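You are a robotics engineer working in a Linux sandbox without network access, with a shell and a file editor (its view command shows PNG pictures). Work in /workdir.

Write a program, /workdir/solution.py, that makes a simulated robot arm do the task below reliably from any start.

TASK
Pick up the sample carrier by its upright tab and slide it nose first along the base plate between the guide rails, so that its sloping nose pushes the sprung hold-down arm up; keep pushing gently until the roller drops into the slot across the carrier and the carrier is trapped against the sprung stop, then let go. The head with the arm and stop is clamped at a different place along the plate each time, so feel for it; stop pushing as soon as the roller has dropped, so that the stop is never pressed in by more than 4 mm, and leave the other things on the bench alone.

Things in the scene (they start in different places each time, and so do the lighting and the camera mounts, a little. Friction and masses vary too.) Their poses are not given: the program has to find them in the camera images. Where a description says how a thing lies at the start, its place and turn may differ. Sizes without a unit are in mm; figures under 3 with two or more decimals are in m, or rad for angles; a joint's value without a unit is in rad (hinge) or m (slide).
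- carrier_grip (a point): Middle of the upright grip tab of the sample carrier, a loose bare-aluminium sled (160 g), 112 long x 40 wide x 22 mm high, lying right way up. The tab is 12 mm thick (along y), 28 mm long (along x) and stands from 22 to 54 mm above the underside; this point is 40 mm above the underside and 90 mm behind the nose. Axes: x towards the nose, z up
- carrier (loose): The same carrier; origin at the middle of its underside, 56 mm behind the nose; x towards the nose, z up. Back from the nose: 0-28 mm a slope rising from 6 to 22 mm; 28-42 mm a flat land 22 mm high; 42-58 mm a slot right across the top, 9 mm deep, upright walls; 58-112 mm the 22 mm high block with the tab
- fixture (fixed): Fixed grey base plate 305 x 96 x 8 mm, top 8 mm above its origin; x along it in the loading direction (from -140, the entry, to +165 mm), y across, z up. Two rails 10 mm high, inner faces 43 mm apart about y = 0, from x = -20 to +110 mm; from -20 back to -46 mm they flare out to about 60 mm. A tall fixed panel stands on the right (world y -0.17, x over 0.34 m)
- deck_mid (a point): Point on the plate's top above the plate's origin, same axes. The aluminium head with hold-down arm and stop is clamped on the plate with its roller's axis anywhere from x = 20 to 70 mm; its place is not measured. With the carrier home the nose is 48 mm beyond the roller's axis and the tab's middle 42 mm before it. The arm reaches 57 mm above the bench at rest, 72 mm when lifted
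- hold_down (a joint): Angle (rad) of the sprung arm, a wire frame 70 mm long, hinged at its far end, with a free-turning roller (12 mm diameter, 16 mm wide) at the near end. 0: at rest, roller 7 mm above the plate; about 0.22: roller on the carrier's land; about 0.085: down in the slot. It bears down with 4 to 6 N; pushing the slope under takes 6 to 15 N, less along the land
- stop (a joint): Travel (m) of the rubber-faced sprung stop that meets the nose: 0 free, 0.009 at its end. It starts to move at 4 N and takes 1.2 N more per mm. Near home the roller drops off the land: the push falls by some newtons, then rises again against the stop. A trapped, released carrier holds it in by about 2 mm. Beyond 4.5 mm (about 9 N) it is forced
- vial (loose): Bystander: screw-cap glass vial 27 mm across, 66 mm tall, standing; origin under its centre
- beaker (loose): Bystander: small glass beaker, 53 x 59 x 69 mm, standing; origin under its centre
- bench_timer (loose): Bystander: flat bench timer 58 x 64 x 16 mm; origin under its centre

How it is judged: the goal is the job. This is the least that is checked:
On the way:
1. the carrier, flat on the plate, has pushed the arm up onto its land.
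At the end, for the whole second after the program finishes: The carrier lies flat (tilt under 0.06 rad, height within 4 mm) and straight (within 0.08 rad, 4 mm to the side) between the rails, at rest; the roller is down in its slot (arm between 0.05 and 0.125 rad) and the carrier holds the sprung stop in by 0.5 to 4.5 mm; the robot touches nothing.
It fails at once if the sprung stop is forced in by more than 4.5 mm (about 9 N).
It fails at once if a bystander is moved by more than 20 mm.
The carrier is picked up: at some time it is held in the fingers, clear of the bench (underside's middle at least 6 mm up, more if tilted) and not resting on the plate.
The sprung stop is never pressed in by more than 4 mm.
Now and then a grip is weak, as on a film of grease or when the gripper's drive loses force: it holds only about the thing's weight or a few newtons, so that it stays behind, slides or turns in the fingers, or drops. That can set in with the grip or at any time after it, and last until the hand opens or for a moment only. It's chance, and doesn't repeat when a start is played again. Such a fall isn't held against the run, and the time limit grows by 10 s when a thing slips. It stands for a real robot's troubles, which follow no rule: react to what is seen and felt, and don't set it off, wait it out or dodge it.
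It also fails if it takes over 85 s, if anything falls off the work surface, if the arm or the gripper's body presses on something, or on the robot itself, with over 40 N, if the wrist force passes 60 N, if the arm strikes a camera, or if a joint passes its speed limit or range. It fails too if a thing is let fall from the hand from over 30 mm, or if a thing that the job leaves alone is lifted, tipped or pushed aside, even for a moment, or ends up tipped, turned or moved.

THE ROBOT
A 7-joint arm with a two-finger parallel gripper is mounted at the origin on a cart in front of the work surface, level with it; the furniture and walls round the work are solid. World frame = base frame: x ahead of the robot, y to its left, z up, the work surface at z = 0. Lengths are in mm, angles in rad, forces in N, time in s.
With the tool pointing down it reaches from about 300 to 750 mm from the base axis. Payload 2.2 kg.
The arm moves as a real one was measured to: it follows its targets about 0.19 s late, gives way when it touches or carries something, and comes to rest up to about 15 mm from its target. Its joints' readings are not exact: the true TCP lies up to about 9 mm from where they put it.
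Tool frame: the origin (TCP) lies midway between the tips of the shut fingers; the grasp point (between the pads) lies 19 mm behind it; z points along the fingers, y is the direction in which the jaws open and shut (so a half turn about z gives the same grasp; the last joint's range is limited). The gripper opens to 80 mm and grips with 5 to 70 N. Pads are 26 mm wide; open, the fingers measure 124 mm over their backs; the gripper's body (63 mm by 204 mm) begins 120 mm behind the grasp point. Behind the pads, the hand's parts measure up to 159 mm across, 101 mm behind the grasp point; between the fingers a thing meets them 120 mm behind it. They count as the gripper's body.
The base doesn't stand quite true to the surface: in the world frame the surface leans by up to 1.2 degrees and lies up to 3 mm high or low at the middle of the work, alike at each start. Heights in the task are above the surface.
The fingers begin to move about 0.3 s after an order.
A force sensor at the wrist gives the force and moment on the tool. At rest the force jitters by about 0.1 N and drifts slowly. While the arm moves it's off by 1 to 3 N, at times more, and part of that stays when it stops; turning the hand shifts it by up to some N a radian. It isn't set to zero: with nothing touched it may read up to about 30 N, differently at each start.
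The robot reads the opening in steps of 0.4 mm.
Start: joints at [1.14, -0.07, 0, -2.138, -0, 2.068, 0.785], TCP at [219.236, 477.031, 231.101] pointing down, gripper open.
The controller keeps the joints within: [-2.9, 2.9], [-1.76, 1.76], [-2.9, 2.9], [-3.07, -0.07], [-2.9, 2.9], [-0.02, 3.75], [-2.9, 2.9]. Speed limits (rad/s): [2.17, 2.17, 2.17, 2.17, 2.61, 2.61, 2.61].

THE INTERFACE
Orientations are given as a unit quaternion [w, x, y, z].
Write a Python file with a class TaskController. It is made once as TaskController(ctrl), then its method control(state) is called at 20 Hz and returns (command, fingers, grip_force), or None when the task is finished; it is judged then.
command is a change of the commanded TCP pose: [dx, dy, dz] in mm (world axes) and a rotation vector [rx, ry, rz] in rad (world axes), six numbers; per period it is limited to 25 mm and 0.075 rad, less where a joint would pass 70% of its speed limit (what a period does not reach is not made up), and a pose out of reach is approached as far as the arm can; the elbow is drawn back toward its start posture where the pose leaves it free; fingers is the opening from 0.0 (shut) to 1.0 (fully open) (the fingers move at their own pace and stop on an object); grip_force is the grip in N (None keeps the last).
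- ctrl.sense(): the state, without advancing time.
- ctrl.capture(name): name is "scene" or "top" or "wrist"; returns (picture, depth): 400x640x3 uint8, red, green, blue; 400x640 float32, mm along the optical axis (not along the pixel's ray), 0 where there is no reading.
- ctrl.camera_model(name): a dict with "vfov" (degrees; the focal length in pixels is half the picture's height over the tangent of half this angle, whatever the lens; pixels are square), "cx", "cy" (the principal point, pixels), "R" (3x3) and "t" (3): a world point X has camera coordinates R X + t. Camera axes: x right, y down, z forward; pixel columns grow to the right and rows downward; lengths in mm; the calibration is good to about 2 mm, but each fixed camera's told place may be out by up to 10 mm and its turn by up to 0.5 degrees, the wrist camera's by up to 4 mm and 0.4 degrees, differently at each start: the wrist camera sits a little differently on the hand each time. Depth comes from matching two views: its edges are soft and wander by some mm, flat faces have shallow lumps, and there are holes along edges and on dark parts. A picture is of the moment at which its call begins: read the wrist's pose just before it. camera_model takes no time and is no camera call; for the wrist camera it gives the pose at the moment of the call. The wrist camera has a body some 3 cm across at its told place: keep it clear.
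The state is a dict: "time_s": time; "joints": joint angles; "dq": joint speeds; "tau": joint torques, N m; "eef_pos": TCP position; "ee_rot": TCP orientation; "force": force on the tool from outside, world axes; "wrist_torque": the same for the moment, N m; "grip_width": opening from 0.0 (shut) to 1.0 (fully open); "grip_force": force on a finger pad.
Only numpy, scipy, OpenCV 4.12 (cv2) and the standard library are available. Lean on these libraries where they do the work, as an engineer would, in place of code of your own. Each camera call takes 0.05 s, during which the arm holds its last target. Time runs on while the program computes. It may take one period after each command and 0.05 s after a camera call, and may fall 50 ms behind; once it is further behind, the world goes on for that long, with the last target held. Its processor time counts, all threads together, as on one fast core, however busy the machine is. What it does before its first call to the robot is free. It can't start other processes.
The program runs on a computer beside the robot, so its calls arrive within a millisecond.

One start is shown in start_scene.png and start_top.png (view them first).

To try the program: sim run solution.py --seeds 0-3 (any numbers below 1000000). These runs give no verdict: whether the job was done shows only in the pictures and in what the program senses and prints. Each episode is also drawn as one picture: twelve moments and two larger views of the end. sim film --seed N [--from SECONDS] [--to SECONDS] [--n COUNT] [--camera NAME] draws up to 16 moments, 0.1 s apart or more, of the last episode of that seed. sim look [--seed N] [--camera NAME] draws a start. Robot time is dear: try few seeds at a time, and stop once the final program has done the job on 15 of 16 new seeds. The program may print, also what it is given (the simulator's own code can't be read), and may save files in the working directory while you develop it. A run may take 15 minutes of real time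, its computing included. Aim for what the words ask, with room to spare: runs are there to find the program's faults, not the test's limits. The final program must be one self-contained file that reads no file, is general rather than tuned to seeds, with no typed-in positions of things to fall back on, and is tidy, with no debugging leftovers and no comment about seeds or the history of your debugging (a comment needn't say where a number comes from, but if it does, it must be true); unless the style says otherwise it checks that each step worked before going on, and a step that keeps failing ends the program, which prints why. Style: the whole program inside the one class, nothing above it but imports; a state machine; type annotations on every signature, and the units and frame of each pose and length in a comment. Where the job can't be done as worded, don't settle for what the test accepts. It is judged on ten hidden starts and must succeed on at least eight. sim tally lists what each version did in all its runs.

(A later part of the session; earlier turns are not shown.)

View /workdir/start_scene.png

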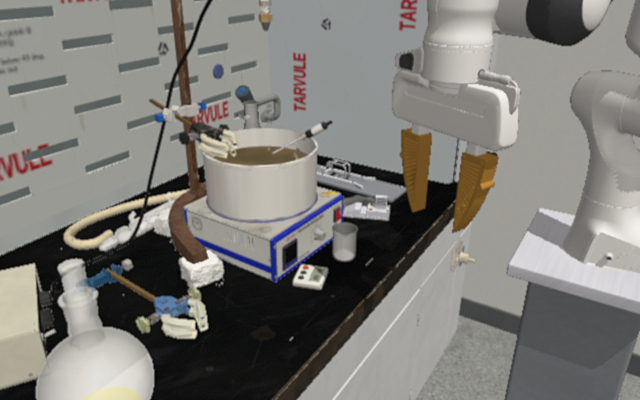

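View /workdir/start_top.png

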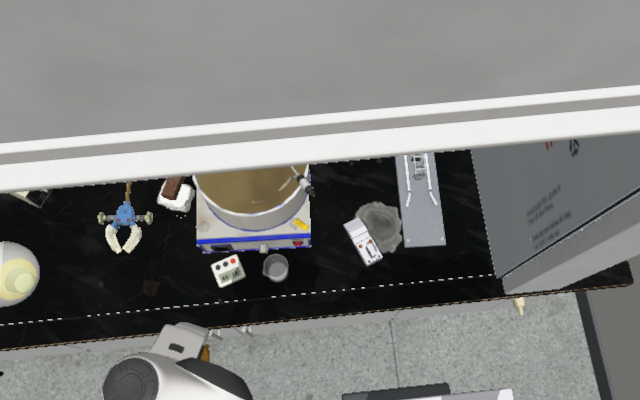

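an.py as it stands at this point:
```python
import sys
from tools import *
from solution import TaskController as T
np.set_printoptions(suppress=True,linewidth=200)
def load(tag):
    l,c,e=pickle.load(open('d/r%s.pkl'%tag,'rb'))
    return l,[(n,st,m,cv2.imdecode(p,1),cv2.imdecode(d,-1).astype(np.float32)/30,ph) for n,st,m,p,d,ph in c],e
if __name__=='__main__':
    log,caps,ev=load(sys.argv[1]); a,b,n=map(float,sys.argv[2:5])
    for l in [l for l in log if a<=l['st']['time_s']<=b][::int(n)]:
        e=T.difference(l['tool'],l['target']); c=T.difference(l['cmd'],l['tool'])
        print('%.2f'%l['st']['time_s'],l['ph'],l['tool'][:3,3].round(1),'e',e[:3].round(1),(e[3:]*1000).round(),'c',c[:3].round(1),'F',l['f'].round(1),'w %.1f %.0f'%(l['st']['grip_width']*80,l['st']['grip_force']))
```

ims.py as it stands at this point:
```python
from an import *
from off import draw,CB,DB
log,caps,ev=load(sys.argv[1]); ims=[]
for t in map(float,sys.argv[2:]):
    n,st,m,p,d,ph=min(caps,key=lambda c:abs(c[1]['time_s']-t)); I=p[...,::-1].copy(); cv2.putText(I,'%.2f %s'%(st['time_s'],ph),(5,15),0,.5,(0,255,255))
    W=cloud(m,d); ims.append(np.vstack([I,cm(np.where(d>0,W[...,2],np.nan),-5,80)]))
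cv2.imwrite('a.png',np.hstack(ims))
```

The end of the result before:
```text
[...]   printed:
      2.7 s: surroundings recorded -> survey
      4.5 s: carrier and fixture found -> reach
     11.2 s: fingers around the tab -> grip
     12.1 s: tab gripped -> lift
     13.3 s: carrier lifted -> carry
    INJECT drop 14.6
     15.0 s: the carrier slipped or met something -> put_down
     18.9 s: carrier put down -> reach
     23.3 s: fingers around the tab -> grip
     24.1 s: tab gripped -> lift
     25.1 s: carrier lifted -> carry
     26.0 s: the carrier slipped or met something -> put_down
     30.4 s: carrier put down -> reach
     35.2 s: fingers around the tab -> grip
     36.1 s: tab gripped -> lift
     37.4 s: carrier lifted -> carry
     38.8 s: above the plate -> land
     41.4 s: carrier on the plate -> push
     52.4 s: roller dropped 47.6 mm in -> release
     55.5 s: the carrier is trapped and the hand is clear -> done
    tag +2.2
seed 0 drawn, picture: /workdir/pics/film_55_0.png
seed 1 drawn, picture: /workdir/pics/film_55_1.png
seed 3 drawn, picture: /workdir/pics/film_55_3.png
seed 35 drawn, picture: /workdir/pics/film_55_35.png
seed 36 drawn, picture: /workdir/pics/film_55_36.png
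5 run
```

```bash
cd /workdir; python3 an.py -8.6 14 49 12; python3 an.py +2.2 24.5 28 2;  python3 an.py -12.1 31 34 1; python3 ims.py +6.8 14.5 18.6 24.2
```

View /workdir/pics/film_55_35.png

View /workdir/a.png

```text
14.03 lift [622.9 149.5  31.2] e [  2.1  -0.4 -19. ] [-3. -3. -1.] c [ 5.5  0.3 24.9] F [-0.6 -0.3 -2.1] w 9.8 50
14.78 lift [625.5 150.4  54.4] e [4.6 0.5 0.9] [ 1. -7. -2.] c [-6.  -1.6  7.6] F [-0.  -0.5 -1.9] w 9.8 50
18.86 reposition [622.6 151.   69.5] e [ -0.6   0.4 -17.6] [1. 2. 1.] c [-2.7 -2.1 30.7] F [-0.5 -0.4 -1.5] w 9.8 50
19.56 reposition [623.3 152.4 114.6] e [-1.6  1.1  2.5] [ 3. -1.  1.] c [ 0.7 -4.5  9. ] F [-0.3 -0.6 -1.5] w 9.8 50
20.26 reposition [628.9 133.6 116.9] e [-9.9 11.8  4.6] [ -1.   3. -17.] c [ 14.  -17.7   2.2] F [-0.4 -0.6 -1.1] w 9.8 50
20.96 reposition [644.7 109.6 112.4] e [ 1.  -1.9 -0. ] [ -1.   1. -14.] c [ 3.8 -1.6  5.5] F [-0.2 -0.2 -1.8] w 9.8 50
21.66 reposition [643.  109.2 113. ] e [-1.5 -0.7  0.6] [  -4.    1. -111.] c [ 7.2 -1.2  4.2] F [-0.4 -0.4 -1.6] w 9.8 50
22.41 reposition [644.8 107.5 113. ] e [-1.2  0.9  0.5] [  -3.   -1. -156.] c [ 8.1 -2.2  3.7] F [-0.7 -0.9 -2.3] w 9.8 50
23.11 reposition [647.7 103.8 112.7] e [-0.6  1.8  0.1] [  -2.   -3. -219.] c [ 7.8 -3.2  3.8] F [-0.6 -1.  -1.3] w 9.8 50
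23.86 reposition [651.9  98.3 111.9] e [ 1.   1.7 -0.7] [   4.   -4. -193.] c [ 4.9 -2.2  4.8] F [ 0.2 -0.7 -1.9] w 9.8 50
24.56 reposition [657.1  94.4 110.6] e [ 3.4  3.6 -2. ] [   4.   13. -244.] c [-2.6 -6.3  8.2] F [ 0.3 -0.8 -1.4] w 9.8 50
25.26 reposition [658.2  89.  113. ] e [1.9 4.  0.3] [   2.    6. -244.] c [-7.8 -9.4  8.1] F [ 1.1 -0.6 -1.8] w 9.8 50
26.01 reposition [657.   79.9 112.2] e [-1.8  0.1 -0.6] [   1.    7. -176.] c [-2.9 -6.3 10.2] F [ 0.6 -0.9 -1.7] w 9.8 50
26.71 reposition [658.7  72.7 112.4] e [-2.1 -2.9 -0.4] [ -13.    4. -148.] c [-1.1  2.4 10.3] F [-0.  -0.1 -1.5] w 9.8 50
27.46 reposition [659.6  72.8 113.3] e [-2.5 -0.   0.4] [ -3.   6. -56.] c [2.1 0.8 9.4] F [ 0.2  0.2 -2. ] w 9.8 50
28.16 reposition [659.7  72.1 114.6] e [-2.9  0.2  1.7] [-3. -1. 11.] c [5.9 1.1 6. ] F [-0.2 -0.5 -1.8] w 9.8 50
28.81 put_down [659.5  73.8 114.7] e [-0.1  1.1  3.1] [ 3. -1. 17.] c [ 3.2 -0.7  4.6] F [-0.   0.1 -0. ] w 9.8 50
29.41 put_down [657.1  71.9 102.3] e [-2.5 -0.4  8.7] [-3.  0. 14.] c [ 8.1  1.8 -5.3] F [0.2 0.3 0.1] w 9.8 50
30.01 put_down [659.   72.1  82. ] e [-0.6  0.1  6.5] [-0.  0.  4.] c [ 7.6  1.4 -3.1] F [-0.3  0.2  0.1] w 9.8 50
30.61 put_down [659.7  72.1  63.7] e [0.2 0.4 6.1] [ 1.  0. -3.] c [ 6.8  0.9 -3.1] F [ 0.3  0.4 -0.1] w 9.8 50
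31.21 put_down [659.7  72.   45.8] e [0.2 0.5 6.2] [ 2.  1. -7.] c [ 6.4  0.2 -3.5] F [ 0.2 -0.  -0. ] w 9.8 50
31.81 put_down [659.1  71.6  32.1] e [-0.3  0.3  1.5] [ 1.  1. -5.] c [ 7.3 -0.1  2. ] F [ 0.2  0.1 -0.2] w 9.8 50
32.41 put_down [660.4  71.4  29.5] e [0.9 0.2 6.1] [ 1. -5. -1.] c [ 5.6 -0.2 -5.3] F [-0.4  0.1  3.4] w 9.8 50
33.01 put_down [660.   71.2  25.6] e [0. 0. 0.] [0. 0. 0.] c [ 5.9  0.  -1.4] F [-0.3 -0.2  3.9] w 30.3 1
33.61 put_down [659.5  71.3  23.5] e [-0.   0.  -0.4] [0. 0. 0.] c [ 6.4 -0.1  1.2] F [-0.2  0.2  1.6] w 54.1 0
34.21 put_down [661.5  71.8  25.8] e [  1.9   0.2 -13.8] [ 2. -4. -0.] c [ 3.7 -0.5 19.7] F [-0.2  0.5  1. ] w 54.1 0
34.81 put_down [664.2  71.5  56.6] e [ 4.5 -0.4 -8.8] [ -1. -10.  -1.] c [-6.9  0.1 17.1] F [-0.2 -0.1  1.4] w 54.1 0
35.41 put_down [661.4  71.8  80. ] e [ 1.7 -0.6 -3.9] [-1. -2. -1.] c [-7.1  0.9 11.8] F [ 0.2 -0.1  1.5] w 54.1 0
36.16 reach [659.6  72.5  86.2] e [-0.2 -0.  -9.3] [-0.  1.  0.] c [-5.8  0.4 16.2] F [ 0.2 -0.1  1.2] w 54.1 0
36.76 reach [658.3  72.1 137.4] e [ -2.1  -1.6 -28.7] [-3.  1. -0.] c [-1.6  3.1 41.1] F [ 0.6 -0.4  1.3] w 54.1 0
37.36 reach [660.   74.2 211.7] e [-0.8 -0.3 -7.9] [-2. -1.  2.] c [-1.6  2.4 18.4] F [0.4 0.5 1.3] w 54.1 0
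37.96 reach [660.3  74.7 223.5] e [-0.6  0.1  3.5] [ 5.  2. 72.] c [-1.2  1.7  2.2] F [-0.3  0.1  1.5] w 54.1 0
38.56 reach [658.4  76.4 220.5] e [-2.9  1.8  0.6] [ 14.  23. 167.] c [ 3.7 -3.7  2.7] F [0.4 0.1 1.5] w 54.1 0
39.16 reach [656.2  76.1 218.4] e [-5.8  1.3 -1.6] [ 18.  11. 234.] c [10.9 -4.8  5.1] F [ 0.2 -0.2  1.2] w 54.1 0
39.76 reach [660.8  75.  219.4] e [-2.1  0.1 -0.6] [ 18.  31. 264.] c [11.3 -4.1  4.1] F [0.2 0.1 2.2] w 54.1 0
40.36 reach [665.   71.5 220.9] e [ 1.2 -3.6  0.9] [ -4.  42. 268.] c [6.  5.3 1.1] F [ 0.6 -0.4  1.4] w 54.1 0
40.96 reach [667.5  76.9 219.3] e [ 2.8  1.6 -0.7] [-11.  52. 248.] c [ 1.3 -0.   2.7] F [ 0.4 -0.   2. ] w 54.1 0
41.56 reach [672.4  75.3 218.4] e [ 6.8 -0.  -1.5] [-19.  61. 199.] c [-10.2   2.3   6. ] F [ 0.3 -0.3  1.1] w 54.1 0
42.16 reach [666.8  72.3 220.8] e [ 0.7 -3.1  0.8] [ -6.  44. 119.] c [-8.8  7.4  2.2] F [-0.3 -0.1  1.4] w 54.1 0
42.76 reach [663.3  76.8 219.5] e [-3.1  1.3 -0.5] [ 5. 14. 20.] c [-1.8  3.5  4.3] F [-0.5  0.   1.2] w 54.1 0
43.36 reach [663.6  78.2 218. ] e [-2.8  2.9 16.2] [ 13.  -1. -18.] c [  2.3  -3.5 -12.7] F [-0.6  0.3  2. ] w 54.1 0
43.96 reach [663.7  75.2 156.4] e [-2.4  1.2 27.8] [ 2. -1. -9.] c [  6.1  -3.2 -31.5] F [-0.8  0.7  1.4] w 54.1 0
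44.56 reach [665.4  73.2  90.6] e [-0.7 -0.1  2.1] [-2.  1. -5.] c [ 5.5 -1.8 -4. ] F [-0.7  0.2  1.2] w 54.1 0
45.29 reach [665.1  72.6  81.5] e [ 4.1  1.5 14.3] [ 1. -2.  8.] c [ -0.2  -3.4 -15.7] F [-0.4  0.5  1.9] w 54.1 0
45.89 reach [658.5  70.   56.3] e [-0.7 -0.4 -3.4] [0. 1. 8.] c [ 5.4 -0.8  3.7] F [-0.6  0.4  1.5] w 54.1 0
46.49 reach [659.   70.2  56.4] e [-0.3 -0.2 -3.3] [-0.  0.  2.] c [ 5.6 -0.9  8.1] F [-0.7  0.4  1.6] w 54.1 0
47.09 reach [660.2  70.5  58.5] e [ 0.9  0.3 10.3] [ 1. -3.  0.] c [ 3.2 -1.6 -5.7] F [-0.7  0.5  1.5] w 54.1 0
47.69 reach [658.3  69.6  31.6] e [-0.9 -0.2  5.2] [-1.  2. -0.] c [ 6.1 -0.7 -6.7] F [-0.3  0.4  0.9] w 54.1 0
48.29 grip [658.9  69.7  24.4] e [0. 0. 0.] [0. 0. 0.] c [ 5.8 -0.8  1. ] F [ 0.1  0.1 -0. ] w 54.1 0
48.94 lift [659.   69.7  24.3] e [-0.  -0.  -1.5] [0. 0. 0.] c [ 5.8 -0.8  2.8] F [-0.6  0.2  1.3] w 25.5 50
24.53 lift [494.2 -19.   37.9] e [  0.4  -0.2 -12.6] [ 0. -1.  0.] c [ 3.9 -5.6 19.8] F [ 0.1 -0.1 -2.3] w 25.5 50
24.63 lift [495.2 -19.   39.6] e [  1.5  -0.3 -16.2] [ 0. -5.  0.] c [ 2.4 -5.5 24.8] F [-0.2 -0.2 -2.8] w 25.5 50
24.78 lift [498.  -19.1  46.5] e [  4.3  -0.5 -13.1] [ -0. -15.  -1.] c [-1.9 -5.2 23.6] F [ 0.3  0.  -2.6] w 25.5 50
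24.88 lift [498.5 -19.6  52.2] e [ 4.8 -1.  -8.9] [ -1. -17.  -2.] c [-3.5 -4.3 20.4] F [ 0.3 -0.3 -2. ] w 25.5 50
24.98 lift [497.6 -20.3  57.6] e [ 3.9 -1.7 -3.5] [ -3. -15.  -3.] c [-3.4 -3.1 14.6] F [ 0.2 -0.6 -2.1] w 25.5 50
25.13 carry [496.3 -21.1  62.9] e [ 2.6 -2.2  1.8] [ -5. -12.  -2.] c [-2.4 -1.9  8.1] F [ 0.3 -0.  -1.5] w 25.5 50
25.28 carry [495.6 -21.3  63.7] e [2.7 0.2 2.8] [-7. -6. 25.] c [-2.7 -3.7  6.3] F [ 0.2 -0.1 -1.8] w 25.5 50
25.38 carry [495.3 -21.4  63.7] e [3.7 4.9 3.1] [-10.   3.  74.] c [-4.  -7.9  5.4] F [ 0.1 -0.1 -2. ] w 25.5 50
25.53 carry [495.2 -22.9  63.7] e [5.3 9.7 3.7] [-15.  13. 128.] c [ -6.5 -13.5   4.2] F [ 0.1 -0.1 -2.3] w 25.5 50
25.63 carry [494.6 -26.   63.4] e [ 6.8 14.1  4. ] [-20.  23. 173.] c [ -8.7 -18.1   3.2] F [ 0.3 -0.1 -1.8] w 25.5 50
25.78 carry [490.4 -35.8  61.2] e [ 4.9 12.5  2.4] [-20.  35. 158.] c [ -6.9 -16.6   4.7] F [-0.1 -0.6 -2.5] w 25.5 50
25.88 carry [487.  -43.5  59.6] e [ 3.7 13.   1.5] [-23.  47. 184.] c [ -5.6 -17.3   5.7] F [ 0.4 -0.3 -2.4] w 25.5 50
25.98 put_down [485.2 -50.4  58.4] e [0. 0. 0.] [0. 0. 0.] c [-3.3 -9.1  7. ] F [-0.1 -0.4 -1.6] w 26.2 13
26.08 put_down [483.4 -57.8  57.5] e [-1.8 -7.4 -0.9] [  8. -16. -82.] c [0.8 6.7 8.6] F [ 1.3 -1.8 -1.8] w 23.0 50
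26.18 put_down [481.6 -61.9  57.6] e [ -3.6 -11.6  -0.8] [  9. -16. -88.] c [ 3.9 14.3  8.7] F [ 0.5 -2.5 -1.7] w 23.0 50
26.28 put_down [482.4 -56.9  58. ] e [-2.7 -6.6 -0.4] [ 11. -13. -44.] c [3.4 9.9 8.3] F [ 0.3 -1.9 -2.1] w 23.0 50
26.38 put_down [483.4 -49.3  58.6] e [-1.8  1.1  1.7] [ 11. -10. -13.] c [2.7 0.5 6. ] F [0. 0. 0.] w 23.0 50
26.48 put_down [484.1 -44.3  59.3] e [-1.1  6.2  5.4] [10. -8.  2.] c [ 2.1 -7.   2. ] F [ 0.3  0.6 -0.1] w 23.0 50
26.58 put_down [484.3 -43.6  59.5] e [-0.9  6.9  8.6] [ 8. -7.  7.] c [ 2.  -9.3 -2. ] F [ 0.3 -0.8  0.1] w 23.0 50
26.68 put_down [483.9 -44.1  58.8] e [-1.3  6.5 10.9] [ 6. -6.  8.] c [  2.8 -10.3  -5.9] F [ 0.3 -0.3  0.5] w 23.0 50
26.78 put_down [482.6 -44.8  56.6] e [-2.6  5.8 11.6] [ 5. -1.  9.] c [  4.9 -10.8  -8. ] F [ 0.3 -0.2  0.5] w 23.0 50
26.88 put_down [480.7 -46.   53. ] e [-4.5  4.6 11.1] [4. 7. 9.] c [  8.1 -10.3  -8.5] F [ 0.2 -0.   0.3] w 23.0 50
26.98 put_down [479.2 -47.6  49. ] e [-6.   3.1  8.2] [ 3. 14.  8.] c [11.3 -9.2 -6.3] F [ 0.1 -0.1  0.2] w 23.0 50
27.08 put_down [479.3 -48.8  45.5] e [-5.8  1.9  6. ] [ 2. 17.  7.] c [12.4 -8.1 -4.8] F [-0.7 -0.4  2.9] w 23.0 50
27.18 put_down [482.  -49.6  44.7] e [-3.2  1.2  6.4] [ 2. 12.  7.] c [10.  -7.5 -6.1] F [-0.4 -0.3  2.8] w 23.0 50
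27.28 put_down [483.7 -49.9  44.3] e [0. 0. 0.] [0. 0. 0.] c [ 8.3 -7.2 -5.6] F [-1.4  0.   4. ] w 23.0 50
27.38 put_down [484.1 -49.9  43.8] e [0. 0. 0.] [0. 0. 0.] c [ 7.8 -7.2 -5.2] F [-1.5  0.3  4.6] w 23.0 50
27.48 put_down [484.2 -49.9  43.8] e [0. 0. 0.] [0. 0. 0.] c [ 7.8 -7.2 -5.1] F [-1.6  0.3  4.6] w 23.0 50
27.58 put_down [484.2 -49.9  43.8] e [0. 0. 0.] [0. 0. 0.] c [ 7.7 -7.1 -5.1] F [-1.2  0.3  3.7] w 25.8 14
27.68 put_down [484.4 -50.1  42.8] e [0. 0. 0.] [0. 0. 0.] c [ 7.6 -6.9 -4.2] F [ 0.3 -0.4  2.1] w 33.8 0
27.78 put_down [484.4 -50.6  41.2] e [0. 0. 0.] [0. 0. 0.] c [ 7.6 -6.4 -2.5] F [ 0.1 -0.2  1.9] w 43.6 0
27.88 put_down [484.3 -50.9  40. ] e [0. 0. 0.] [0. 0. 0.] c [ 7.7 -6.1 -1.4] F [ 0.4 -0.2  1.6] w 52.0 0
27.98 put_down [484.3 -51.1  39.6] e [0. 0. 0.] [0. 0. 0.] c [ 7.7 -6.  -1. ] F [ 0.4 -0.2  1.7] w 53.7 0
31.02 push [592.3 -87.   34. ] e [-1.  -0.2  0.3] [ 0. -0. -0.] c [ 7.4  3.1 -1.9] F [-1.7 -0.2  3. ] w 23.7 50
31.07 push [592.6 -87.   34. ] e [-1.  -0.2  0.3] [ 0. -0. -0.] c [ 7.4  3.  -1.9] F [-1.8 -0.2  2.9] w 23.7 50
31.12 push [592.9 -87.   34. ] e [-1.  -0.2  0.3] [ 0. -0. -0.] c [ 7.4  3.1 -1.9] F [-1.7 -0.1  2.8] w 23.7 50
31.17 push [593.1 -87.   34. ] e [-1.  -0.2  0.3] [ 0. -0. -0.] c [ 7.4  3.1 -1.9] F [-1.4 -0.1  2.7] w 23.7 50
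31.22 push [593.5 -87.   34. ] e [-0.9 -0.2  0.3] [ 0. -0. -0.] c [ 7.3  3.1 -2. ] F [-1.2 -0.3  2.6] w 23.7 50
31.27 push [593.9 -87.   34. ] e [-0.6 -0.2  0.3] [ 0. -1. -0.] c [ 6.9  3.1 -2. ] F [-0.7 -0.2  2.3] w 23.7 50
31.37 regrip [595.6 -87.   34. ] e [0. 0. 0.] [0. 0. 0.] c [ 3.2  3.2 -2. ] F [ 1.4 -0.4  1. ] w 27.2 5
31.42 regrip [596.6 -87.   33.9] e [0. 0. 0.] [0. 0. 0.] c [ 0.7  3.2 -1.9] F [-1.3 -0.3  3.5] w 27.2 5
31.47 regrip [597.2 -87.1  34. ] e [0. 0. 0.] [0. 0. 0.] c [-1.5  3.4 -2. ] F [ 0.2 -0.1  1.9] w 27.2 5
31.52 regrip [597.6 -87.   34. ] e [0. 0. 0.] [0. 0. 0.] c [-1.9  3.3 -2. ] F [ 2.7 -0.5  0.5] w 27.2 5
31.57 regrip [598.6 -87.   34.1] e [0. 0. 0.] [0. 0. 0.] c [-2.9  3.3 -2.1] F [ 2.1 -0.4 -0.2] w 27.2 5
31.62 regrip [598.6 -87.   33.9] e [0. 0. 0.] [0. 0. 0.] c [-2.9  3.3 -1.9] F [ 1.  -0.2  3.5] w 27.2 5
31.67 regrip [598.6 -87.   33.9] e [0. 0. 0.] [0. 0. 0.] c [-2.9  3.3 -1.9] F [ 0.9 -0.3  3.5] w 27.2 5
31.72 regrip [598.6 -87.   33.9] e [0. 0. 0.] [0. 0. 0.] c [-2.9  3.3 -1.9] F [ 1.3 -0.3  3.1] w 23.7 50
31.77 regrip [598.6 -87.   33.9] e [0. 0. 0.] [0. 0. 0.] c [-2.9  3.3 -1.9] F [ 1.3 -0.2  3. ] w 23.7 50
31.82 regrip [598.6 -87.   33.9] e [0. 0. 0.] [0. 0. 0.] c [-2.9  3.3 -1.9] F [ 1.2 -0.2  3. ] w 23.7 50
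31.87 regrip [598.6 -87.   33.9] e [0. 0. 0.] [0. 0. 0.] c [-2.9  3.3 -1.9] F [ 1.3 -0.2  3. ] w 23.7 50
31.92 regrip [598.6 -87.   33.9] e [0. 0. 0.] [0. 0. 0.] c [-2.9  3.3 -1.9] F [ 1.2 -0.2  3. ] w 23.7 50
31.97 regrip [598.6 -87.   33.9] e [0. 0. 0.] [0. 0. 0.] c [-2.9  3.3 -1.9] F [ 1.3 -0.3  3. ] w 23.7 50
32.02 regrip [598.6 -87.   33.9] e [0. 0. 0.] [0. 0. 0.] c [-2.9  3.3 -1.9] F [ 0.9 -0.2  3.4] w 26.2 12
32.07 regrip [598.5 -87.   33.9] e [0. 0. 0.] [0. 0. 0.] c [-2.9  3.3 -1.9] F [ 0.1 -0.   1.2] w 30.0 0
32.12 regrip [598.3 -86.9  33.5] e [0. 0. 0.] [0. 0. 0.] c [-2.6  3.2 -1.5] F [0.2 0.2 1. ] w 34.2 0
32.17 regrip [598.1 -86.8  33.1] e [0. 0. 0.] [0. 0. 0.] c [-2.4  3.  -1.1] F [0.1 0.1 1.1] w 36.6 0
32.22 regrip [597.9 -86.7  32.8] e [0. 0. 0.] [0. 0. 0.] c [-2.2  3.  -0.8] F [0.2 0.3 1.3] w 37.3 0
32.27 regrip [597.8 -86.6  32.5] e [0. 0. 0.] [0. 0. 0.] c [-2.1  2.9 -0.5] F [0.3 0.2 1.2] w 37.7 0
32.32 regrip [597.7 -86.6  32.3] e [0. 0. 0.] [0. 0. 0.] c [-2.   2.9 -0.3] F [0.2 0.  1.3] w 37.7 0
32.37 regrip [597.7 -86.6  32.2] e [0. 0. 0.] [0. 0. 0.] c [-2.   2.9 -0.2] F [0.2 0.1 1.1] w 37.7 0
32.42 grip [597.6 -86.6  32.2] e [0. 0. 0.] [0. 0. 0.] c [-2.   2.9 -0.2] F [0. 0. 0.] w 37.7 0
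32.47 grip [597.6 -86.6  32.2] e [0. 0. 0.] [0. 0. 0.] c [-2.   2.9 -0.2] F [ 0.  -0.1  0.1] w 37.7 0
32.52 grip [597.6 -86.6  32.2] e [0. 0. 0.] [0. 0. 0.] c [-2.   2.9 -0.2] F [ 0.  -0.   0.1] w 37.7 0
32.57 grip [597.6 -86.6  32.2] e [0. 0. 0.] [0. 0. 0.] c [-2.   2.9 -0.2] F [-0.  -0.1  0.1] w 37.7 0
32.62 grip [597.6 -86.6  32.2] e [0. 0. 0.] [0. 0. 0.] c [-2.   2.9 -0.2] F [ 0.1 -0.1  0.1] w 37.7 0
32.67 grip [597.6 -86.6  32.2] e [0. 0. 0.] [0. 0. 0.] c [-2.   2.9 -0.2] F [ 0.  -0.1  0. ] w 37.7 0
32.72 grip [597.7 -86.6  32.2] e [0. 0. 0.] [0. 0. 0.] c [-2.   2.9 -0.2] F [ 0.1 -0.1  0.1] w 37.7 0
32.77 grip [597.6 -86.6  32.2] e [0. 0. 0.] [0. 0. 0.] c [-2.   2.9 -0.2] F [-0.  -0.1  0.1] w 35.6 0
32.82 grip [597.6 -86.6  32.2] e [0. 0. 0.] [0. 0. 0.] c [-2.   2.9 -0.2] F [-0.1 -0.1  0. ] w 31.7 0
32.87 grip [598.2 -86.6  32.3] e [0. 0. 0.] [0. 0. 0.] c [-2.5  2.9 -0.3] F [ 7.1 -0.6 -3.2] w 26.9 6
32.92 grip [598.5 -86.6  32.3] e [0. 0. 0.] [0. 0. 0.] c [-2.9  2.9 -0.3] F [ 2.4 -0.4  0.8] w 23.7 50
32.97 grip [598.5 -86.6  32.3] e [0. 0. 0.] [0. 0. 0.] c [-2.8  2.8 -0.3] F [ 2.5 -0.3 -0. ] w 23.7 50
33.02 grip [598.5 -86.6  32.3] e [0. 0. 0.] [0. 0. 0.] c [-2.9  2.8 -0.3] F [ 2.4 -0.5 -0.2] w 23.7 50
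33.07 grip [598.5 -86.6  32.3] e [0. 0. 0.] [0. 0. 0.] c [-2.9  2.9 -0.3] F [ 2.4 -0.4 -0.2] w 23.7 50
33.12 push [598.5 -86.6  32.3] e [0. 0. 0.] [0. 0. 0.] c [-1.7  2.8 -0.3] F [ 2.5 -0.5 -0.1] w 23.7 50
33.32 push [598.5 -86.6  32.3] e [0. 0. 0.] [0. 0. 0.] c [-0.8  2.8 -0.3] F [ 2.4 -0.5 -0.3] w 23.7 50
33.37 push [598.5 -86.6  32.3] e [0. 0. 0.] [0. 0. 0.] c [ 0.1  2.7 -0.3] F [ 2.4 -0.5 -0.2] w 23.7 50
33.42 push [598.5 -86.6  32.3] e [0. 0. 0.] [0. 0. 0.] c [ 0.1  2.7 -0.3] F [ 2.2 -0.5 -0.3] w 23.7 50
33.47 push [598.6 -86.6  32.3] e [0. 0. 0.] [0. 0. 0.] c [ 0.1  2.7 -0.3] F [ 2.1 -0.4 -0.5] w 23.7 50
33.52 push [598.6 -86.6  32.3] e [0. 0. 0.] [0. 0. 0.] c [ 0.1  2.7 -0.3] F [ 2.  -0.5 -0.7] w 23.7 50
33.57 release [598.6 -86.6  32.3] e [0. 0. 0.] [0. 0. 0.] c [ 0.1  2.7 -0.3] F [ 1.9 -0.4 -0.7] w 23.7 50
33.67 release [598.6 -86.6  32.3] e [0. 0. 0.] [0. 0. 0.] c [ 0.1  2.7 -0.3] F [ 1.9 -0.4 -0.6] w 23.7 50
33.72 release [598.6 -86.6  32.3] e [0. 0. 0.] [0. 0. 0.] c [ 0.1  2.7 -0.4] F [ 1.9 -0.4 -0.7] w 23.7 50
33.77 release [598.6 -86.6  32.3] e [0. 0. 0.] [0. 0. 0.] c [ 0.1  2.7 -0.3] F [ 1.9 -0.4 -0.7] w 23.7 50
33.82 release [598.6 -86.6  32.3] e [0. 0. 0.] [0. 0. 0.] c [ 0.1  2.7 -0.3] F [ 2.  -0.4 -0.7] w 23.7 50
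33.87 release [598.6 -86.6  32.3] e [0. 0. 0.] [0. 0. 0.] c [ 0.1  2.7 -0.3] F [ 1.9 -0.4 -0.7] w 23.7 50
33.92 release [598.6 -86.6  32.4] e [0. 0. 0.] [0. 0. 0.] c [ 0.1  2.7 -0.4] F [ 1.9 -0.3 -0.7] w 23.7 50
33.97 release [598.6 -86.6  32.3] e [0. 0. 0.] [0. 0. 0.] c [ 0.1  2.7 -0.3] F [ 1.7 -0.5 -1.2] w 26.2 11
```

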